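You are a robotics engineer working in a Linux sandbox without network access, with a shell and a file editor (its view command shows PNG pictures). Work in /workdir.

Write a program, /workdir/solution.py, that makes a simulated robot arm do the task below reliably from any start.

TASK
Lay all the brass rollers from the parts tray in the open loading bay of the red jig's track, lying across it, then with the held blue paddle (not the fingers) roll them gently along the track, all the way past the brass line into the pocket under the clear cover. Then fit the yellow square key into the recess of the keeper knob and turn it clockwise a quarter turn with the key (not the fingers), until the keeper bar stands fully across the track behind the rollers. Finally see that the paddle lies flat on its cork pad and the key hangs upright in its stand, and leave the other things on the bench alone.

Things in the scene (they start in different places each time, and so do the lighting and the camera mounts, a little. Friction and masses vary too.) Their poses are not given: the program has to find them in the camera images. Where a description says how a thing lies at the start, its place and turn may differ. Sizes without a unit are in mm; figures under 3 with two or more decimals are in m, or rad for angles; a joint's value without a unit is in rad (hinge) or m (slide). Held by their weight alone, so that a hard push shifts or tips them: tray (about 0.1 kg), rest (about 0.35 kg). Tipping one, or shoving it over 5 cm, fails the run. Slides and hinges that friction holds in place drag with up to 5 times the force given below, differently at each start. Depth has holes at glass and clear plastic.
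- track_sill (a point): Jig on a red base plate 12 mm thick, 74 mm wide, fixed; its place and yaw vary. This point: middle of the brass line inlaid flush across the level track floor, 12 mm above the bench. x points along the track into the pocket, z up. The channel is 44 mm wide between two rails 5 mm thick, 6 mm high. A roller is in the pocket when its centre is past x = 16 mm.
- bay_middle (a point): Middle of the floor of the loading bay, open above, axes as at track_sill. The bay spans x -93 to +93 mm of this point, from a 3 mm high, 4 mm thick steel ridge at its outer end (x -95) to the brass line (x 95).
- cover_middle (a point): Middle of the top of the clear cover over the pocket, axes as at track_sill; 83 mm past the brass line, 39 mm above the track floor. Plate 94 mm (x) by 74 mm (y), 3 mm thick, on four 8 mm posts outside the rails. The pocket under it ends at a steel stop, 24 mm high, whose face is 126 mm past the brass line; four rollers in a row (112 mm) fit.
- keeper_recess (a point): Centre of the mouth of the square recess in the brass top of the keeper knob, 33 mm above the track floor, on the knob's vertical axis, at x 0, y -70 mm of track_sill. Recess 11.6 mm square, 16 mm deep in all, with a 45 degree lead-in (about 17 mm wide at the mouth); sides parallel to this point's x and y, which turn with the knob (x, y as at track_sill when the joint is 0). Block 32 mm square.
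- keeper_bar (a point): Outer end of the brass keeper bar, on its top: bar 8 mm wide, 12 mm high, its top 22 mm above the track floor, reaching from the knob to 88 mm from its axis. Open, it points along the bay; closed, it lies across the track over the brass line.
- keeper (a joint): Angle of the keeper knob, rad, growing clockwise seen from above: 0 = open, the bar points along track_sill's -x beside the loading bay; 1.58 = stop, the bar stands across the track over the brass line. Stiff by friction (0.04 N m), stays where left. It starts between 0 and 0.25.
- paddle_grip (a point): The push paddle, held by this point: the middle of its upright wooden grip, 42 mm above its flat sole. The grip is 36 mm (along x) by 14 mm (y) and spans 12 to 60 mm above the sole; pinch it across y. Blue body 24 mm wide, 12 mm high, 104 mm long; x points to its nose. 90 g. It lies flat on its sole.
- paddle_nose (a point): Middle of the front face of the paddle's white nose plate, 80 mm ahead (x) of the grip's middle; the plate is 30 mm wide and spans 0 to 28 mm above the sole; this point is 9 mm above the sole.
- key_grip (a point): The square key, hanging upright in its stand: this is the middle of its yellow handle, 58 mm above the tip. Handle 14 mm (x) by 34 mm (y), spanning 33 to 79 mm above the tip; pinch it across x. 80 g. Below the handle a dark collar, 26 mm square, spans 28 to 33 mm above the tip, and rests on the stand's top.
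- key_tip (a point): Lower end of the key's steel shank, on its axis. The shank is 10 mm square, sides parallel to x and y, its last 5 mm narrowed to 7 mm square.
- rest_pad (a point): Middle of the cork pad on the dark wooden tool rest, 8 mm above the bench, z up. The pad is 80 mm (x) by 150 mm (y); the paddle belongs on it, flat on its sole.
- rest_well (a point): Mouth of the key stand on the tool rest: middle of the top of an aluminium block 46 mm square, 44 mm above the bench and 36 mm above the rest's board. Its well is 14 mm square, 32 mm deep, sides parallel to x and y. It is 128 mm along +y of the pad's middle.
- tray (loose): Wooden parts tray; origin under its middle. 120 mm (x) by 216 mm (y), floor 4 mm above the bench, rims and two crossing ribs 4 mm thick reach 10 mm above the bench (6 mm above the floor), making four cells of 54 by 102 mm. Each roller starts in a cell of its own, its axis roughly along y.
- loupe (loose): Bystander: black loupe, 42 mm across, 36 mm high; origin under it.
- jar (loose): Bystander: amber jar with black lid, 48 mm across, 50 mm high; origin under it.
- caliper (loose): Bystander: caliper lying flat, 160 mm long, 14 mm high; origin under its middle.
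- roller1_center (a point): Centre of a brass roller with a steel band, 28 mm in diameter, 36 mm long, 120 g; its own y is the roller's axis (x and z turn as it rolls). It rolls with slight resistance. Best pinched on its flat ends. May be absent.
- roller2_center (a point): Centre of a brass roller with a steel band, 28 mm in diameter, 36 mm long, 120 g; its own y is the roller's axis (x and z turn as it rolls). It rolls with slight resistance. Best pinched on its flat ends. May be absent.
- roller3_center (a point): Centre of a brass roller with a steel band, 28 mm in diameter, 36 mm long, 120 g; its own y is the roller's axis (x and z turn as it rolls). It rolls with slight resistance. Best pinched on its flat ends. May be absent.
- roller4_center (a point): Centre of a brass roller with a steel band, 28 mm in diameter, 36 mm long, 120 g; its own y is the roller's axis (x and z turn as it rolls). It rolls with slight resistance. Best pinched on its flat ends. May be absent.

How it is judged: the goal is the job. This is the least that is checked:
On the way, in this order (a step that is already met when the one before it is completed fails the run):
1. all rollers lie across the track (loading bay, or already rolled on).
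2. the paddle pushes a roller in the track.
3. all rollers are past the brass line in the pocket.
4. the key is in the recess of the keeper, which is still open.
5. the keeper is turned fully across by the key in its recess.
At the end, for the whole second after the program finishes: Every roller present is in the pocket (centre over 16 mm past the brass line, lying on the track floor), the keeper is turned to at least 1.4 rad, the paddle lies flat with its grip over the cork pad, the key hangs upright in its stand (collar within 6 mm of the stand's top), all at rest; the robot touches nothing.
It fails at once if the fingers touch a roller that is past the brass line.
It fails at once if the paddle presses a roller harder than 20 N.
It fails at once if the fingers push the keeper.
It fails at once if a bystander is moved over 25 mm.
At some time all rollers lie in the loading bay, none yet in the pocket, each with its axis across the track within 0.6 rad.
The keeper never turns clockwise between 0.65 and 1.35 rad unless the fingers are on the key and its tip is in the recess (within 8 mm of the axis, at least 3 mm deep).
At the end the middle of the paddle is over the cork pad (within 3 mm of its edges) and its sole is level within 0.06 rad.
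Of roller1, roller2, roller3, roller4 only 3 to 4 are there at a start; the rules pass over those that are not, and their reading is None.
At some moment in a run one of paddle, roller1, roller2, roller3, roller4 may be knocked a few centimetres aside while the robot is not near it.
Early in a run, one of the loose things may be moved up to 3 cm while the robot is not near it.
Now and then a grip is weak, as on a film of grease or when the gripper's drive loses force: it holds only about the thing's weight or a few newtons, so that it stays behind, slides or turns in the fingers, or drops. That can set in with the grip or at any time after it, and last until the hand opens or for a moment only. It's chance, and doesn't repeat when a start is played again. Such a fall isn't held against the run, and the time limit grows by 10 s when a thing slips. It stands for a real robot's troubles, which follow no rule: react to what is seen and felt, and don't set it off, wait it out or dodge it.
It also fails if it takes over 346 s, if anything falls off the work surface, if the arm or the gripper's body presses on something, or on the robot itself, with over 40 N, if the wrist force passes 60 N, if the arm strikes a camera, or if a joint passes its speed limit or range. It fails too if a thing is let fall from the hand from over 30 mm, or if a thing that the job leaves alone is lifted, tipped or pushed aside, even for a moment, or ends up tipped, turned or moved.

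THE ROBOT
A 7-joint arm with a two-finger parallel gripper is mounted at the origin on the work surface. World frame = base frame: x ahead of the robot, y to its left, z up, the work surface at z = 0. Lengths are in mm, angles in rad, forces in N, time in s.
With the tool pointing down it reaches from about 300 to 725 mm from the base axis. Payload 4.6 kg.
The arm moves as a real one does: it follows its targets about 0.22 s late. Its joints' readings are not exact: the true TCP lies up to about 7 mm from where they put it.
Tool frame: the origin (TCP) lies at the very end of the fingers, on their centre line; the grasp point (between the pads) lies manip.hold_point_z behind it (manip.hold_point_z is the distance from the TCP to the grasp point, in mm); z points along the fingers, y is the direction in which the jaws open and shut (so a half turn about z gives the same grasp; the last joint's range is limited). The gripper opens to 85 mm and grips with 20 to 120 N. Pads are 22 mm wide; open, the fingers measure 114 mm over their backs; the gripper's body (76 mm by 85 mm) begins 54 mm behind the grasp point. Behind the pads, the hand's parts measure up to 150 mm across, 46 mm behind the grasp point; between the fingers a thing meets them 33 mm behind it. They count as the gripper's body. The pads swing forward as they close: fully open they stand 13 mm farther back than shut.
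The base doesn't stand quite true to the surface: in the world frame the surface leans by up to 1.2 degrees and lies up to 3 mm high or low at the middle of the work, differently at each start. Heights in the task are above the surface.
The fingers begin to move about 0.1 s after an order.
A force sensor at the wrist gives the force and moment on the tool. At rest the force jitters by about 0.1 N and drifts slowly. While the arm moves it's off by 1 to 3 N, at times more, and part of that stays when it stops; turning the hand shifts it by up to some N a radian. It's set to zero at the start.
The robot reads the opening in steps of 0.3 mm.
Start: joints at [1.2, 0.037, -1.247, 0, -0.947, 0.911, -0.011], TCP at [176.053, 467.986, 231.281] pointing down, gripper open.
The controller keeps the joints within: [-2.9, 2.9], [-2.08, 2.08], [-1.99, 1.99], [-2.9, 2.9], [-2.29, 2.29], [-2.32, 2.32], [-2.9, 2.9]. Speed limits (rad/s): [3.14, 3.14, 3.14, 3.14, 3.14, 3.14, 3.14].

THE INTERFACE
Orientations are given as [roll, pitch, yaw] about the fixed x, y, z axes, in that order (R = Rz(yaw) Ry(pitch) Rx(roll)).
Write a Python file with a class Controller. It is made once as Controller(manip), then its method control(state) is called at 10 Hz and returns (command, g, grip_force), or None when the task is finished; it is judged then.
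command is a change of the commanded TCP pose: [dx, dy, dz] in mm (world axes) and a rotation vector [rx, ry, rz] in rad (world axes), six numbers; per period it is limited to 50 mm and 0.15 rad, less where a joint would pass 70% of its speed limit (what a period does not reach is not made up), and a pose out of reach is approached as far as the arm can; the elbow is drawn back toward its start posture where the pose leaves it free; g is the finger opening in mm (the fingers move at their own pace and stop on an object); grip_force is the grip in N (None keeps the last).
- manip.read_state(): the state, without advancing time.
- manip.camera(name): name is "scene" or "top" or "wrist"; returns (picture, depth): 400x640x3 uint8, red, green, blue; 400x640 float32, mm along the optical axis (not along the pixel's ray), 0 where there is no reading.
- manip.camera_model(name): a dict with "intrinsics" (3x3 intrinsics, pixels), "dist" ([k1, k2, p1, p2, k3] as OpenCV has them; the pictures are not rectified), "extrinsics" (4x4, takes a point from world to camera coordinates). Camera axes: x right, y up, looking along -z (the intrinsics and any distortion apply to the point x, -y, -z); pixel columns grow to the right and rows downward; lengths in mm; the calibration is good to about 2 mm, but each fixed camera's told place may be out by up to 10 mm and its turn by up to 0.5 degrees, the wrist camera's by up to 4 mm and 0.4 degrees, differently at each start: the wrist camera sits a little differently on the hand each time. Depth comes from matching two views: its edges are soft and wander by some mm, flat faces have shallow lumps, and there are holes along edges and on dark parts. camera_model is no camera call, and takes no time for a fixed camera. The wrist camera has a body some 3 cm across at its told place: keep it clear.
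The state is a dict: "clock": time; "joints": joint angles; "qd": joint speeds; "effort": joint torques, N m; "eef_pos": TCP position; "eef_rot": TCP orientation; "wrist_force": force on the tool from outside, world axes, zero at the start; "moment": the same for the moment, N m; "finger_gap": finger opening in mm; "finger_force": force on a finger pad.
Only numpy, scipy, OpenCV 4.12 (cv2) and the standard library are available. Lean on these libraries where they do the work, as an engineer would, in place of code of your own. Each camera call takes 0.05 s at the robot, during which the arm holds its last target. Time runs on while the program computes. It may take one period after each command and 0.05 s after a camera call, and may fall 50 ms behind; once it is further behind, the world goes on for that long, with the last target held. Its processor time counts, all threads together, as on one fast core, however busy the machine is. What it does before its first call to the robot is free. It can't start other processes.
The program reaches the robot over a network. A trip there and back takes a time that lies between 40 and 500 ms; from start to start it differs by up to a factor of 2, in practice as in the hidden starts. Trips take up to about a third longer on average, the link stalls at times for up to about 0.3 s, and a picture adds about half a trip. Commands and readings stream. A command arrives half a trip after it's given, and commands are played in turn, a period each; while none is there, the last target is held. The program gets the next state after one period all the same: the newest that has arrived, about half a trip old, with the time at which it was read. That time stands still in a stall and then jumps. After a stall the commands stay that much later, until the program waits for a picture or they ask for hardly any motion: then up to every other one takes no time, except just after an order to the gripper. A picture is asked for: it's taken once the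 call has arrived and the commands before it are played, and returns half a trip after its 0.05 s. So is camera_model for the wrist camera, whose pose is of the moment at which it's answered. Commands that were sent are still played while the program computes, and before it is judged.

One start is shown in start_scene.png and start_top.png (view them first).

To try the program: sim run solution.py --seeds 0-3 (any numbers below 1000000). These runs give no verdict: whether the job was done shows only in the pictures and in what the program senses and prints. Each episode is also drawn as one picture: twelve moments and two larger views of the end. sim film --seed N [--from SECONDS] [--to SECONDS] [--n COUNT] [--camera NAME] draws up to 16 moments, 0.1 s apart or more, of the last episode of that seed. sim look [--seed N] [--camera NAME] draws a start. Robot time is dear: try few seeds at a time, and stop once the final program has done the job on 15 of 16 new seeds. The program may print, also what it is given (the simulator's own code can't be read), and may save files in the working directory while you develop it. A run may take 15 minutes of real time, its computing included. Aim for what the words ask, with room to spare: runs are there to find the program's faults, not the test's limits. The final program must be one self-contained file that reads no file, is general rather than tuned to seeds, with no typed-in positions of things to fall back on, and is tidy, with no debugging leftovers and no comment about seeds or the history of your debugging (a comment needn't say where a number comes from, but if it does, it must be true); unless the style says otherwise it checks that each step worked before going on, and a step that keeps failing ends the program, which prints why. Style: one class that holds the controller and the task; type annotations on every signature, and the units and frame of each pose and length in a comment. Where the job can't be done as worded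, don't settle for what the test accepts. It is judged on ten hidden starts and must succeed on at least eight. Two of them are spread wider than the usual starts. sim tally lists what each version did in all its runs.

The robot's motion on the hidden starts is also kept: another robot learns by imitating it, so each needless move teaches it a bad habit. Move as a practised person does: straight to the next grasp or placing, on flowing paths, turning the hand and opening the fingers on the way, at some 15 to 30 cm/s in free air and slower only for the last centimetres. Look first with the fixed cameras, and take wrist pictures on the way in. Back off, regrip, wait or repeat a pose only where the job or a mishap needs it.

```bash
cd /workdir; ls -la; sim --help; nproc; python3 -c "import sys;print(sys.version)"
```

View /workdir/start_scene.png

View /workdir/start_top.png

```text
total 708
drwxr-xr-x  3 agent agent   4096 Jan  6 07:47 .
drwxr-xr-x 23 root  root    4096 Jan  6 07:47 ..
drwxr-xr-x  2 agent agent   4096 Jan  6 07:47 pics
-rw-r--r--  1 agent agent 363302 Jan  1  1970 start_scene.png
-rw-r--r--  1 agent agent 344349 Jan  1  1970 start_top.png
usage: sim [-h] {run,look,film,tally} ...

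positional arguments:
  {run,look,film,tally}

options:
  -h, --help            show this help message and exit
4
3.13.15 (main, Aug  5 2026, 12:25:43) [GCC 15.3.0]
```

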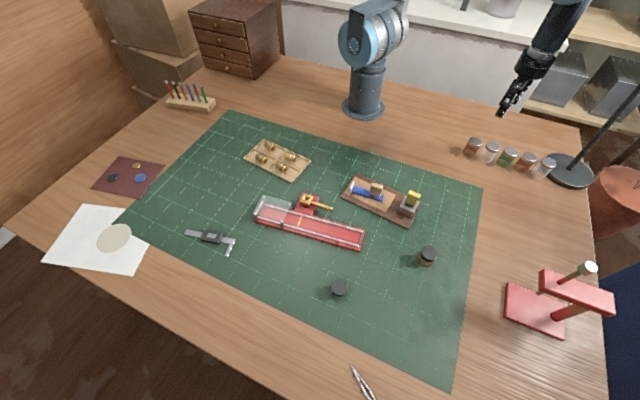

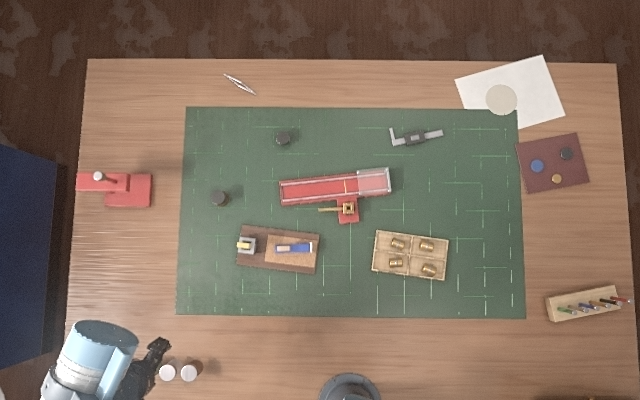

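```bash
cd /workdir; for c in run look film tally; do sim $c --help; done; ls pics; sim tally; python3 -c "import cv2,scipy,numpy;print(cv2.__version__,scipy.__version__,numpy.__version__)"; python3 -c "import matplotlib"; for s in 1 2 3 4 5 6; do sim look --seed $s --camera top; done; ls pics
```

```text
usage: sim run [-h] [--seeds SEEDS] [--film] program

positional arguments:
  program

options:
  -h, --help     show this help message and exit
  --seeds SEEDS
  --film
usage: sim look [-h] [--seed SEED] [--camera CAMERA]

options:
  -h, --help       show this help message and exit
  --seed SEED
  --camera CAMERA
usage: sim film [-h] [--seed SEED] [--from START] [--to STOP] [--n N]
                [--camera CAMERA]

options:
  -h, --help       show this help message and exit
  --seed SEED
  --from START
  --to STOP
  --n N
  --camera CAMERA
usage: sim tally [-h] [program]

positional arguments:
  program

options:
  -h, --help  show this help message and exit
no runs yet
4.12.0 1.16.1 2.3.5
picture: /workdir/pics/look_1.png
picture: /workdir/pics/look_2.png
picture: /workdir/pics/look_3.png
picture: /workdir/pics/look_4.png
picture: /workdir/pics/look_5.png
picture: /workdir/pics/look_6.png
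look_1.png
look_2.png
look_3.png
look_4.png
look_5.png
look_6.png
Traceback (most recent call last):
  File "<string>", line 1, in <module>
    import matplotlib
ModuleNotFoundError: No module named 'matplotlib'
```

```bash
cd /workdir; python3 -c "
import cv2,numpy as np
im=[cv2.imread(f'pics/look_{i}.png') for i in range(1,7)]
print(im[0].shape)
cv2.imwrite('pics/m.png',np.vstack([np.hstack(im[i:i+2]) for i in (0,2,4)]))"; sim look --seed 1 --camera wrist
```

View /workdir/pics/m.png

View /workdir/pics/look_1.png

```text
(400, 640, 3)
picture: /workdir/pics/look_7.png
```

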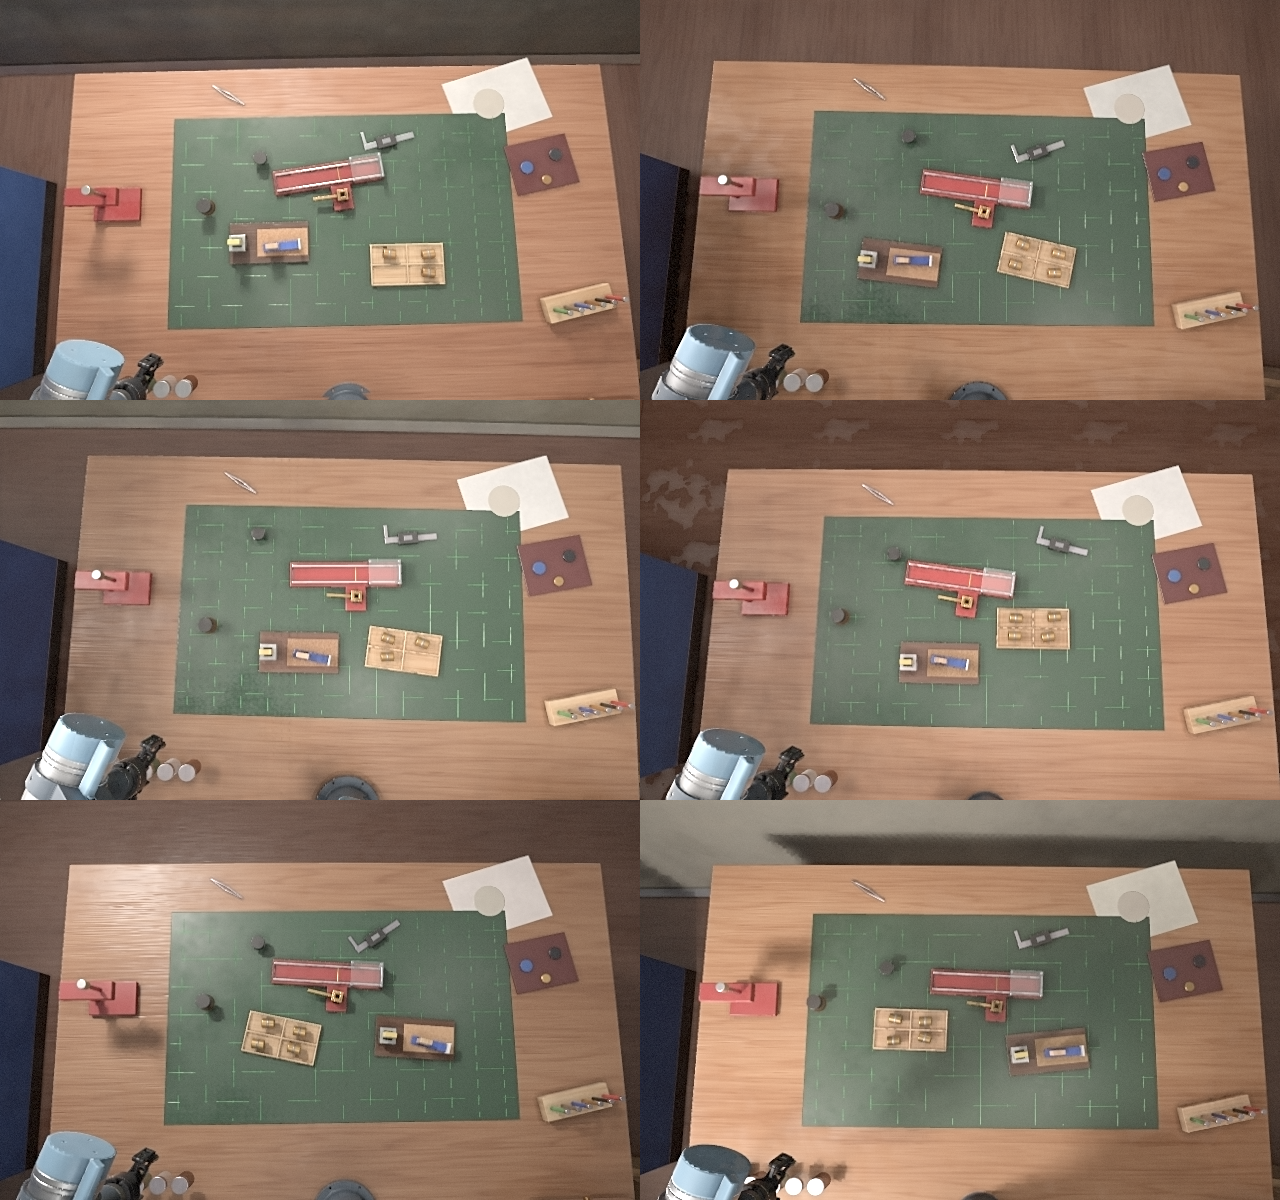

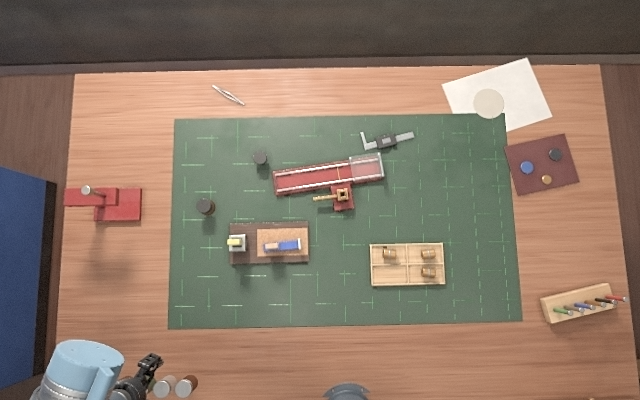

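```bash
cd /workdir; mkdir -p dev data; cat > dev/probe0.py <<'E'
import numpy as np, pickle, time, os
class Controller:
    def __init__(s,m):
        s.m=m; s.n=0
        print([a for a in dir(m) if not a.startswith('_')], m.hold_point_z)
    def control(s,st):
        d={}
        print(st)
        for c in ('top','scene','wrist'):
            t=s.m.read_state()['clock']
            d[c]=(s.m.camera(c),s.m.camera_model(c)); print(c,d[c][1],t,s.m.read_state()['clock'])
        d['st']=st
        k=len(os.listdir('/workdir/data'))
        pickle.dump(d,open(f'/workdir/data/start{k}.pkl','wb'))
        return None
E
sim run dev/probe0.py --seeds 1; ls data pics
```

View /workdir/pics/look_7.png

```text
seed 1: ran (2.45 s)
  peaks (forces smoothed over 0.04 s; joint_speed as a share of its limit): {'wrist_N': 0.03, 'joint_speed': 0.0}
  printed:
    ['Unreachable', 'camera', 'camera_model', 'hold_point_z', 'read_state'] 18.700000000000003
    {'clock': 0.0, 'joints': array([ 1.19970777e+00,  3.71840801e-02, -1.24703350e+00,  5.64414591e-05,
           -9.47186090e-01,  9.10699974e-01, -1.13027006e-02]), 'qd': array([-1.23992452e-03,  3.74815010e-05,  2.55940423e-03,  1.23263943e-03,
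            1.46354800e-03,  2.12901341e-03,  5.85723059e-04]), 'effort': array([-8.60919246e-01, -5.02756696e+01,  5.26056365e+01, -2.52050967e+00,
            7.09014590e+00,  3.85761585e-02,  2.34553360e-02]), 'eef_pos': array([175.97364469, 467.86507624, 231.10254686]), 'eef_rot': array([-3.14153276e+00,  5.10345706e-04,  1.21099255e+00]), 'wrist_force': array([0., 0., 0.]), 'moment': array([ 0.00446891, -0.01022465,  0.00302507]), 'finger_force': 0.0, 'finger_gap': 85.43999999999998}
    top {'intrinsics': array([[408.86420032,   0.        , 322.55629088],
           [  0.        , 408.86420032, 202.86369768],
           [  0.        ,   0.        ,   1.        ]]), 'dist': array([-0.0236103,  0.       ,  0.       ,  0.       ,  0.       ]), 'extrinsics': array([[-1.99473198e-02, -9.99789678e-01, -4.76479958e-03,
             8.50511766e+01],
           [ 9.91857773e-01, -2.03881653e-02,  1.25707921e-01,
            -5.98559057e+02],
           [-1.25778627e-01, -2.21846740e-03,  9.92055853e-01,
            -1.15919237e+03],
           [ 0.00000000e+00,  0.00000000e+00,  0.00000000e+00,
             1.00000000e+00]])} 0.0 0.225
    scene {'intrinsics': array([[281.26969887,   0.        , 313.640947  ],
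           [  0.        , 281.26969887, 202.87437942],
           [  0.        ,   0.        ,   1.        ]]), 'dist': array([-0.02796825,  0.        ,  0.        ,  0.        ,  0.        ]), 'extrinsics': array([[-3.36679993e-01,  9.41542746e-01,  1.19933337e-02,
             1.25263714e+02],
           [-7.72575346e-01, -2.83496718e-01,  5.68117017e-01,
             4.46817577e+02],
           [ 5.38306527e-01,  1.82007879e-01,  8.22860386e-01,
            -1.17110222e+03],
           [ 0.00000000e+00,  0.00000000e+00,  0.00000000e+00,
             1.00000000e+00]])} 0.225 0.4833
    wrist {'intrinsics': array([[334.44261292,   0.        , 322.66330091],
           [  0.        , 334.44261292, 194.88494397],
           [  0.        ,   0.        ,   1.        ]]), 'dist': array([-0.03390894,  0.        ,  0.        ,  0.        ,  0.        ]), 'extrinsics': array([[ 9.35624760e-01, -3.52994002e-01, -1.24238209e-03,
             2.17905066e+01],
           [ 3.32965870e-01,  8.83697178e-01, -3.28957486e-01,
            -4.28804118e+02],
           [ 1.17217909e-01,  3.07367098e-01,  9.44343915e-01,
            -5.46348363e+02],
           [ 0.00000000e+00,  0.00000000e+00,  0.00000000e+00,
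             1.00000000e+00]])} 0.4833 1.075
1 run
data:
start0.pkl

pics:
look_1.png
look_2.png
look_3.png
look_4.png
look_5.png
look_6.png
look_7.png
m.png
```

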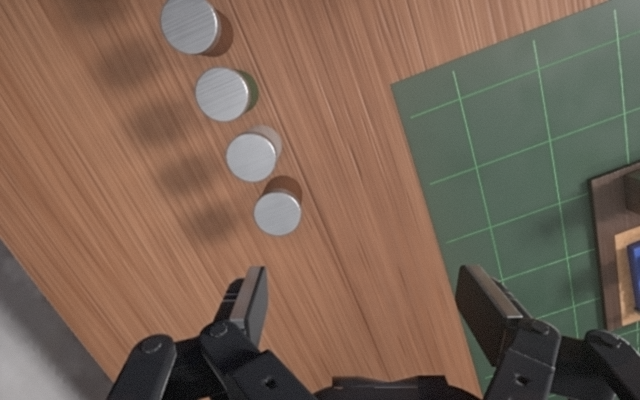

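```bash
cd /workdir; cat > dev/a.py <<'E'
import pickle,numpy as np,cv2
from scipy.spatial.transform import Rotation as R
np.set_printoptions(precision=3,suppress=True)
d=pickle.load(open('data/start0.pkl','rb'))
st=d['st'];T=np.eye(4);T[:3,:3]=R.from_euler('xyz',st['eef_rot']).as_matrix();T[:3,3]=st['eef_pos']
for c in('top','scene','wrist'): print(c,np.linalg.inv(d[c][1]['extrinsics']))
print(np.linalg.inv(T)@np.linalg.inv(d['wrist'][1]['extrinsics']))
out=[]
for c in('top','scene','wrist'):
    (im,dep),m=d[c]
    v,u=np.mgrid[:400,:640]
    n=cv2.undistortPoints(np.stack([u,v],-1).reshape(-1,1,2).astype(float),m['intrinsics'],m['dist']).reshape(400,640,2)
    P=np.stack([n[...,0]*dep,-n[...,1]*dep,-dep],-1)
    C=np.linalg.inv(m['extrinsics']);W=P@C[:3,:3].T+C[:3,3]
    z=np.clip((W[...,2]+20)/100*255,0,255).astype(np.uint8)
    if c=='wrist': z=np.clip((dep-100)/500*255,0,255).astype(np.uint8)
    z=cv2.applyColorMap(z,cv2.COLORMAP_TURBO);z[dep==0]=0
    out.append(np.hstack([im[...,::-1],z]))
cv2.imwrite('pics/m.png',np.vstack(out))
E
python3 dev/a.py
```

View /workdir/pics/m.png

```text
top [[  -0.02     0.992   -0.126  449.58 ]
 [  -1.      -0.02    -0.002   70.258]
 [  -0.005    0.126    0.992 1225.632]
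 [   0.       0.       0.       1.   ]]
scene [[  -0.337   -0.773    0.538 1017.786]
 [   0.942   -0.283    0.182  221.88 ]
 [   0.012    0.568    0.823  708.307]
 [   0.       0.       0.       1.   ]]
wrist [[  0.936   0.333   0.117 186.431]
 [ -0.353   0.884   0.307 554.554]
 [ -0.001  -0.329   0.944 374.909]
 [  0.      0.      0.      1.   ]]
[[  -0.001    0.945    0.328   84.747]
 [   1.       0.001    0.001  -20.743]
 [   0.001    0.328   -0.945 -143.849]
 [   0.       0.       0.       1.   ]]
```

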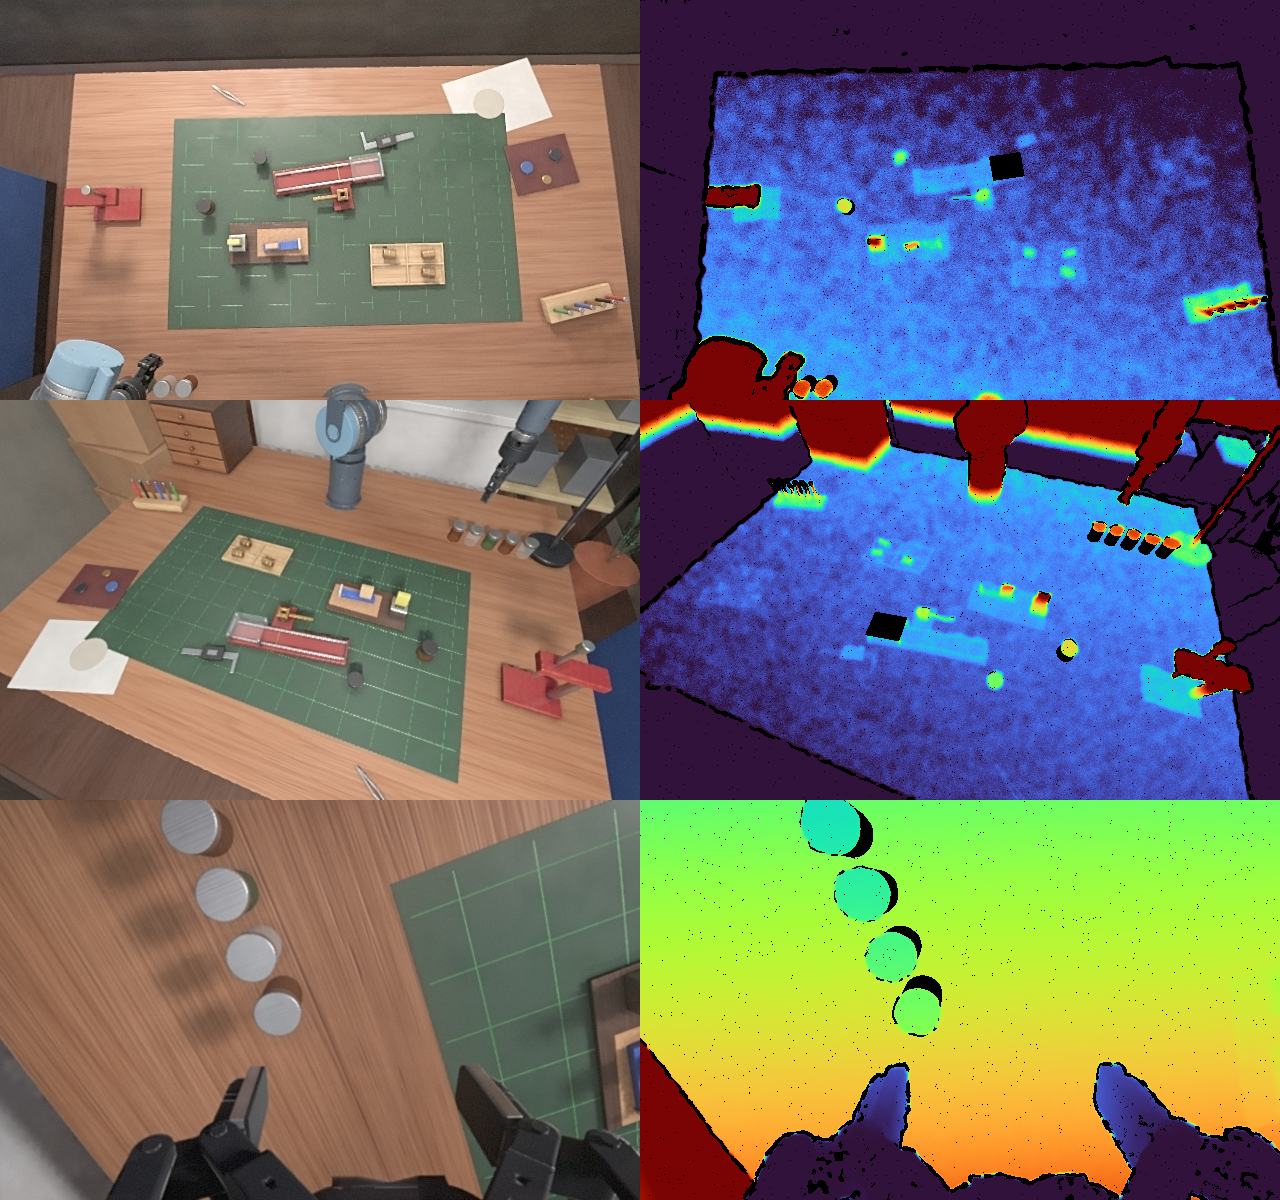

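```bash
cd /workdir; cat > dev/probe1.py <<'E'
import numpy as np, pickle, time, os, cv2
from scipy.spatial.transform import Rotation as R
class Controller:
    def __init__(s,m):
        s.m=m; s.g=None; s.log=[]; s.pics=[]
    def control(s,st):
        s.st=st
        if s.g is None:
            s.p=st['eef_pos'].copy(); s.yaw=st['eef_rot'][2]; s.gap=85; s.g=s.task()
        s.log.append((st,s.p.copy(),s.yaw,s.gap))
        return next(s.g,None)
    def move(s,p,yaw,wait=8):
        p0,y0=s.p.copy(),s.yaw; p=np.array(p,float)
        n=int(max(np.linalg.norm(p-p0)/18,abs(yaw-y0)/.07,5))
        for i in range(1,n+1):
            a=i/n; a=a*a*(3-2*a); q=p0+(p-p0)*a; y=y0+(yaw-y0)*a
            c=np.r_[q-s.p,0,0,y-s.yaw]; s.p,s.yaw=q,y
            yield c,s.gap,40
        for i in range(wait): yield np.zeros(6),s.gap,40
    def shot(s,c):
        a=s.m.read_state(); im=s.m.camera(c); b=s.m.read_state()
        s.pics.append(dict(cam=c,im=im,a=a,b=b,model=s.m.camera_model(c),cmd=(s.p.copy(),s.yaw)))
        return s.pics[-1]
    def task(s):
        t=s.shot('top'); s.shot('scene'); s.shot('wrist')
        (im,dep),m=t['im'],t['model']
        v,u=np.mgrid[:400,:640]
        n=cv2.undistortPoints(np.stack([u,v],-1).reshape(-1,1,2).astype(float),m['intrinsics'],m['dist']).reshape(400,640,2)
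        C=np.linalg.inv(m['extrinsics']);W=np.stack([n[...,0]*dep,-n[...,1]*dep,-dep],-1)@C[:3,:3].T+C[:3,3]
        h=cv2.cvtColor(im,cv2.COLOR_RGB2HSV).astype(int)
        ok=(dep>0)&(W[...,0]>290)&(W[...,0]<750)&(abs(W[...,1])<430)
        def big(mk):
            k,l,stt,_=cv2.connectedComponentsWithStats((mk&ok).astype(np.uint8)); return W[l==1+np.argmax(stt[1:,4])].mean(0)
        jig=big(((h[...,0]<5)|(h[...,0]>172))&(h[...,1]>90))
        pad=big((abs(h[...,0]-113)<10)&(h[...,1]>90))
        tray=big((abs(h[...,0]-17)<6)&(h[...,1]>50)&(h[...,2]>130))
        print(jig,pad,tray)
        def at(p,dx,dy,z): return [p[0]+dx,p[1]+dy,z]
        yield from s.move(at(tray,-30,0,150),0); s.shot('wrist')
        yield from s.move(at(tray,-28,53,70),0,0); s.shot('wrist'); s.shot('wrist'); s.shot('wrist')
        s.gap=52
        yield from s.move(at(tray,-28,-53,70),0); s.shot('wrist')
        yield from s.move(at(jig,0,0,170),0); s.shot('wrist')
        yield from s.move(at(jig,0,0,90),-1.57); s.shot('wrist')
        yield from s.move(at(jig,0,0,90),1.57); s.shot('wrist')
        s.gap=14
        yield from s.move(at(jig,-70,-80,110),1.57); s.shot('wrist')
        s.gap=40
        yield from s.move(at(pad,0,150,130),1.57); s.shot('wrist')
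        yield from s.move(at(pad,0,40,110),-1.57); s.shot('wrist'); s.shot('top'); s.shot('scene')
        k=len(os.listdir('/workdir/data'))
        pickle.dump((s.log,s.pics),open(f'/workdir/data/p{k}.pkl','wb'))
E
sim run dev/probe1.py --seeds 1; ls data pics
cat > dev/b.py <<'E'
import pickle,numpy as np,cv2,sys
log,pics=pickle.load(open(sys.argv[1],'rb'))
w=[p for p in pics if p['cam']=='wrist']
ims=[w[i]['im'][0][...,::-1] for i in (1,2,5,6,7,8,9,10,11,4)]
cv2.imwrite('pics/m.png',np.vstack([np.hstack(ims[i:i+2]) for i in range(0,10,2)]))
np.set_printoptions(precision=2,suppress=True,linewidth=200)
for p in pics: print(p['cam'],p['a']['clock'],p['b']['clock'],p['a']['eef_pos']-p['cmd'][0],p['b']['eef_pos']-p['cmd'][0],p['b']['wrist_force'],p['b']['joints'],p['b']['finger_gap'])
for st,p,y,g in log[30:80]: print(round(st['clock'],3),p,st['eef_pos']-p,round(st['eef_rot'][2]-y,4),st['wrist_force'],g,round(st['finger_gap'],1))
E
python3 dev/b.py data/p1.pkl
```

View /workdir/pics/m.png

```text
seed 1: ran (35.85 s, 0.12 s of it while the program computed)
  peaks (forces smoothed over 0.04 s; joint_speed as a share of its limit): {'wrist_N': 0.97, 'joint_speed': 0.34}
  printed:
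    [ 6.83274836e+02  1.21753025e+02 -7.82387452e-02] [480.21371729 176.43478674  13.29208739] [ 416.19325666 -174.06008563   -1.65164416]
seed 1 drawn, picture: /workdir/pics/film_2_1.png
1 run
data:
p1.pkl
start0.pkl

pics:
film_2_1.png
look_1.png
look_2.png
look_3.png
look_4.png
look_5.png
look_6.png
look_7.png
m.png
top 0.0 0.225 [0. 0. 0.] [0.03 0.06 0.05] [ 0.   -0.14 -0.15] [ 1.2   0.04 -1.25  0.   -0.95  0.91 -0.01] 85.43999999999998
scene 0.225 0.4833 [0.03 0.06 0.05] [0.04 0.11 0.08] [ 0.04 -0.12 -0.05] [ 1.2   0.04 -1.25  0.   -0.95  0.91 -0.01] 85.43999999999998
wrist 0.4833 0.8667 [0.04 0.11 0.08] [0.04 0.1  0.08] [ 0.08 -0.01  0.1 ] [ 1.2   0.04 -1.25  0.   -0.95  0.91 -0.01] 85.43999999999998
wrist 5.575 5.9917 [0.04 0.3  0.2 ] [0.1  0.16 0.19] [-3.83  0.02 -0.01] [-0.44 -0.2  -1.62  0.   -1.04  0.68 -0.44] 84.90599999999999
wrist 6.6583 6.9833 [ -1.14 -43.32  65.31] [-0.2  -8.18 12.26] [-3.71  0.1  -0.89] [-0.34 -0.22 -1.78 -0.   -1.02  0.56 -0.34] 84.90599999999999
wrist 7.175 7.4833 [ 0.06 -1.5   2.56] [ 0.15 -0.09  0.45] [-3.57 -0.13  0.14] [-0.32 -0.22 -1.81 -0.   -1.01  0.54 -0.32] 84.90599999999999
wrist 7.6667 7.9833 [0.11 0.04 0.27] [0.09 0.11 0.2 ] [-3.56 -0.35  0.14] [-0.32 -0.22 -1.81 -0.   -1.01  0.54 -0.32] 84.90599999999999
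wrist 9.475 9.8083 [0.14 0.54 0.18] [0.09 0.18 0.17] [-3.4  -0.    0.06] [-0.54 -0.08 -1.7  -0.   -0.94  0.59 -0.54] 52.065
wrist 13.2917 13.625 [-0.   -0.02  0.21] [0.3  0.12 0.44] [-3.16 -0.11  0.15] [ 0.17  0.69 -0.67 -0.   -0.59  1.19  0.17] 52.065
wrist 16.8417 17.1333 [-0.04  0.1  -0.01] [-0.21  0.06 -0.2 ] [-4.58  4.11  0.27] [ 0.17  0.7  -0.82 -0.   -0.59  1.04  1.74] 52.065
wrist 22.5583 22.8833 [0.08 0.1  0.18] [0.08 0.11 0.17] [0.79 0.94 0.11] [ 0.17  0.7  -0.81 -0.   -0.6   1.03 -1.4 ] 52.065
wrist 24.5083 24.8417 [0.28 0.47 0.06] [0.11 0.16 0.17] [0.83 0.88 0.26] [ 0.06  0.42 -1.11 -0.   -0.74  0.88 -1.51] 13.883999999999999
wrist 27.525 27.8917 [ 0.19 -0.11  0.16] [0.1  0.1  0.18] [0.83 0.75 0.06] [ 0.59  0.3  -1.2  -0.   -0.8   0.85 -0.98] 40.05
wrist 33.275 33.625 [0.05 0.11 0.17] [0.01 0.08 0.14] [-4.44  4.21  0.28] [ 0.41  0.14 -1.41 -0.   -0.86  0.73  1.98] 40.05
top 33.7833 34.0917 [0.01 0.08 0.15] [0.   0.08 0.14] [-4.5   3.99  0.25] [ 0.41  0.14 -1.41 -0.   -0.86  0.73  1.98] 40.05
scene 34.0917 34.4083 [0.   0.08 0.14] [0.13 0.14 0.17] [-4.63  4.27  0.23] [ 0.41  0.14 -1.41 -0.   -0.86  0.73  1.98] 40.05
4.125 [ 366.47 -113.83  157.61] [-27.42  84.74  10.32] 0.1563 [-2.93 -0.73  0.12] 85 84.9
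4.225 [ 371.4  -128.89  155.71] [-25.03  78.38   9.56] 0.1444 [-2.34 -1.01 -0.71] 85 84.9
4.325 [ 375.71 -142.06  154.04] [-22.91  71.37   8.72] 0.1312 [-2.59 -0.6   0.11] 85 84.9
4.425 [ 379.35 -153.17  152.64] [-20.57  63.69   7.76] 0.1168 [-2.94 -1.23  0.87] 85 84.9
4.5 [ 382.27 -162.08  151.51] [-19.33  59.5    7.24] 0.109 [-3.    0.29  0.83] 85 84.9
4.617 [ 384.42 -168.64  150.69] [-15.61  47.54   5.73] 0.0866 [-2.69 -0.28  0.27] 85 84.9
4.717 [ 385.74 -172.68  150.17] [-12.52  37.7    4.52] 0.0684 [-2.87 -0.7  -0.09] 85 84.9
4.825 [ 386.19 -174.06  150.  ] [-8.53 26.18  3.27] 0.0475 [-3.09  0.04 -0.42] 85 84.9
4.933 [ 386.19 -174.06  150.  ] [-5.07 15.89  2.07] 0.0287 [-3.61 -0.36  0.  ] 85 84.9
5.025 [ 386.19 -174.06  150.  ] [-2.92  9.35  1.27] 0.0167 [-3.49 -0.56  0.07] 85 84.9
5.125 [ 386.19 -174.06  150.  ] [-1.37  4.61  0.69] 0.008 [-3.17 -0.45  0.29] 85 84.9
5.217 [ 386.19 -174.06  150.  ] [-0.62  2.25  0.4 ] 0.0037 [-3.44  0.08 -0.03] 85 84.9
5.3 [ 386.19 -174.06  150.  ] [-0.29  1.21  0.3 ] 0.0018 [-3.44 -0.22  0.01] 85 84.9
5.433 [ 386.19 -174.06  150.  ] [-0.03  0.52  0.24] 0.0006 [-3.29 -0.07 -0.02] 85 84.9
5.525 [ 386.19 -174.06  150.  ] [0.03 0.35 0.22] 0.0003 [-3.33 -0.12  0.09] 85 84.9
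5.575 [ 386.19 -174.06  150.  ] [0.04 0.3  0.2 ] 0.0002 [-3.54 -0.1   0.05] 85 84.9
6.25 [ 386.4  -168.55  141.68] [-0.11 -5.37  8.52] -0.0 [-3.55  0.11  0.21] 85 84.9
6.358 [ 386.9  -155.4   121.84] [ -0.6  -18.51  28.36] -0.0 [-3.39  0.08  0.07] 85 84.9
6.458 [ 387.49 -139.72   98.16] [ -1.27 -33.94  51.67] 0.0004 [-3.84 -0.29  0.58] 85 84.9
6.55 [ 387.99 -126.57   78.32] [ -1.53 -44.96  67.93] -0.0006 [-3.53 -0.09  1.05] 85 84.9
6.658 [ 388.19 -121.06   70.  ] [ -1.14 -43.32  65.31] -0.0009 [-3.85 -1.23  0.57] 85 84.9
8.275 [ 388.19 -132.08   70.  ] [ 0.08 11.14  0.18] -0.0 [-3.69 -0.22  0.03] 52 84.9
8.35 [ 388.19 -158.37   70.  ] [ 0.09 37.43  0.19] -0.0 [-3.47 -0.25  0.16] 52 84.9
8.45 [ 388.19 -189.75   70.  ] [ 0.09 68.8   0.19] -0.0 [-3.36  0.16  0.  ] 52 84.9
8.583 [ 388.19 -216.04   70.  ] [ 0.2  89.45 -0.16] 0.0009 [-3.38  1.52 -0.35] 52 70.5
8.683 [ 388.19 -227.06   70.  ] [ 0.58 85.64 -0.01] 0.0013 [-3.35  1.02 -0.65] 52 56.1
8.767 [ 388.19 -227.06   70.  ] [ 1.09 66.96  0.08] 0.0012 [-2.98  0.05 -0.02] 52 52.1
8.883 [ 388.19 -227.06   70.  ] [ 1.51 38.15  0.13] 0.0005 [-3.61 -1.37 -0.26] 52 52.1
8.975 [ 388.19 -227.06   70.  ] [ 1.21 20.5   0.03] -0.0003 [-4.01 -1.4  -0.33] 52 52.1
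9.092 [ 388.19 -227.06   70.  ] [ 0.56  7.83 -0.03] -0.0007 [-3.66 -0.72 -0.35] 52 52.1
9.183 [ 388.19 -227.06   70.  ] [0.24 3.67 0.03] -0.0004 [-3.28 -0.24  0.15] 52 52.1
9.267 [ 388.19 -227.06   70.  ] [0.17 1.92 0.11] 0.0 [-3.3   0.12 -0.05] 52 52.1
9.392 [ 388.19 -227.06   70.  ] [0.16 0.84 0.16] 0.0003 [-3.57  0.09 -0.14] 52 52.1
9.475 [ 388.19 -227.06   70.  ] [0.14 0.54 0.18] 0.0003 [-3.45 -0.02  0.12] 52 52.1
10.058 [ 389.57 -225.43   70.47] [-1.3  -1.5  -0.29] -0.0 [-3.54  0.06 -0.  ] 52 52.1
10.2 [ 393.56 -220.72   71.82] [-5.29 -6.22 -1.64] -0.0 [-3.37 -0.1   0.14] 52 52.1
10.308 [ 399.92 -213.2    73.97] [-11.64 -13.75  -3.77] -0.0 [-3.6   0.02 -0.02] 52 52.1
10.408 [ 408.44 -203.13   76.86] [-19.37 -22.95  -6.35] -0.0004 [-3.6  -0.24 -0.06] 52 52.1
10.517 [ 418.88 -190.78   80.4 ] [-27.03 -32.03  -8.95] -0.0006 [-3.46 -1.02 -0.18] 52 52.1
10.583 [ 431.02 -176.43   84.52] [-36.29 -43.01 -12.11] -0.0006 [-3.52 -0.26 -0.22] 52 52.1
10.7 [ 444.64 -160.33   89.13] [-42.49 -50.49 -14.25] -0.0004 [-3.88 -0.72  0.46] 52 52.1
10.783 [ 459.5  -142.76   94.17] [-50.31 -59.88 -16.93] -0.0002 [-3.69  0.88 -0.54] 52 52.1
10.9 [ 475.39 -123.99   99.55] [-54.16 -64.68 -18.26] 0.0 [-3.68 -0.02  0.6 ] 52 52.1
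11.0 [ 492.06 -104.28  105.2 ] [-58.74 -70.31 -19.82] 0.0001 [-3.78 -1.32  0.28] 52 52.1
11.092 [509.3  -83.9  111.04] [-63.59 -76.28 -21.47] 0.0001 [-4.39 -1.21  0.46] 52 52.1
11.208 [526.89 -63.11 117.  ] [-64.66 -77.79 -21.82] 0.0004 [-3.58 -0.2   0.63] 52 52.1
11.292 [544.58 -42.19 123.  ] [-70.84 -84.96 -23.89] 0.0004 [-3.8   0.25  0.26] 52 52.1
11.383 [562.16 -21.41 128.96] [-74.42 -89.34 -25.08] 0.0002 [-3.67 -0.53  0.36] 52 52.1
11.5 [579.41  -1.03 134.8 ] [-72.34 -87.17 -24.32] 0.0003 [-3.88 -0.54 -0.5 ] 52 52.1
11.617 [596.08  18.68 140.45] [-68.88 -83.23 -23.1 ] 0.0003 [-4.72 -0.5  -0.29] 52 52.1
```

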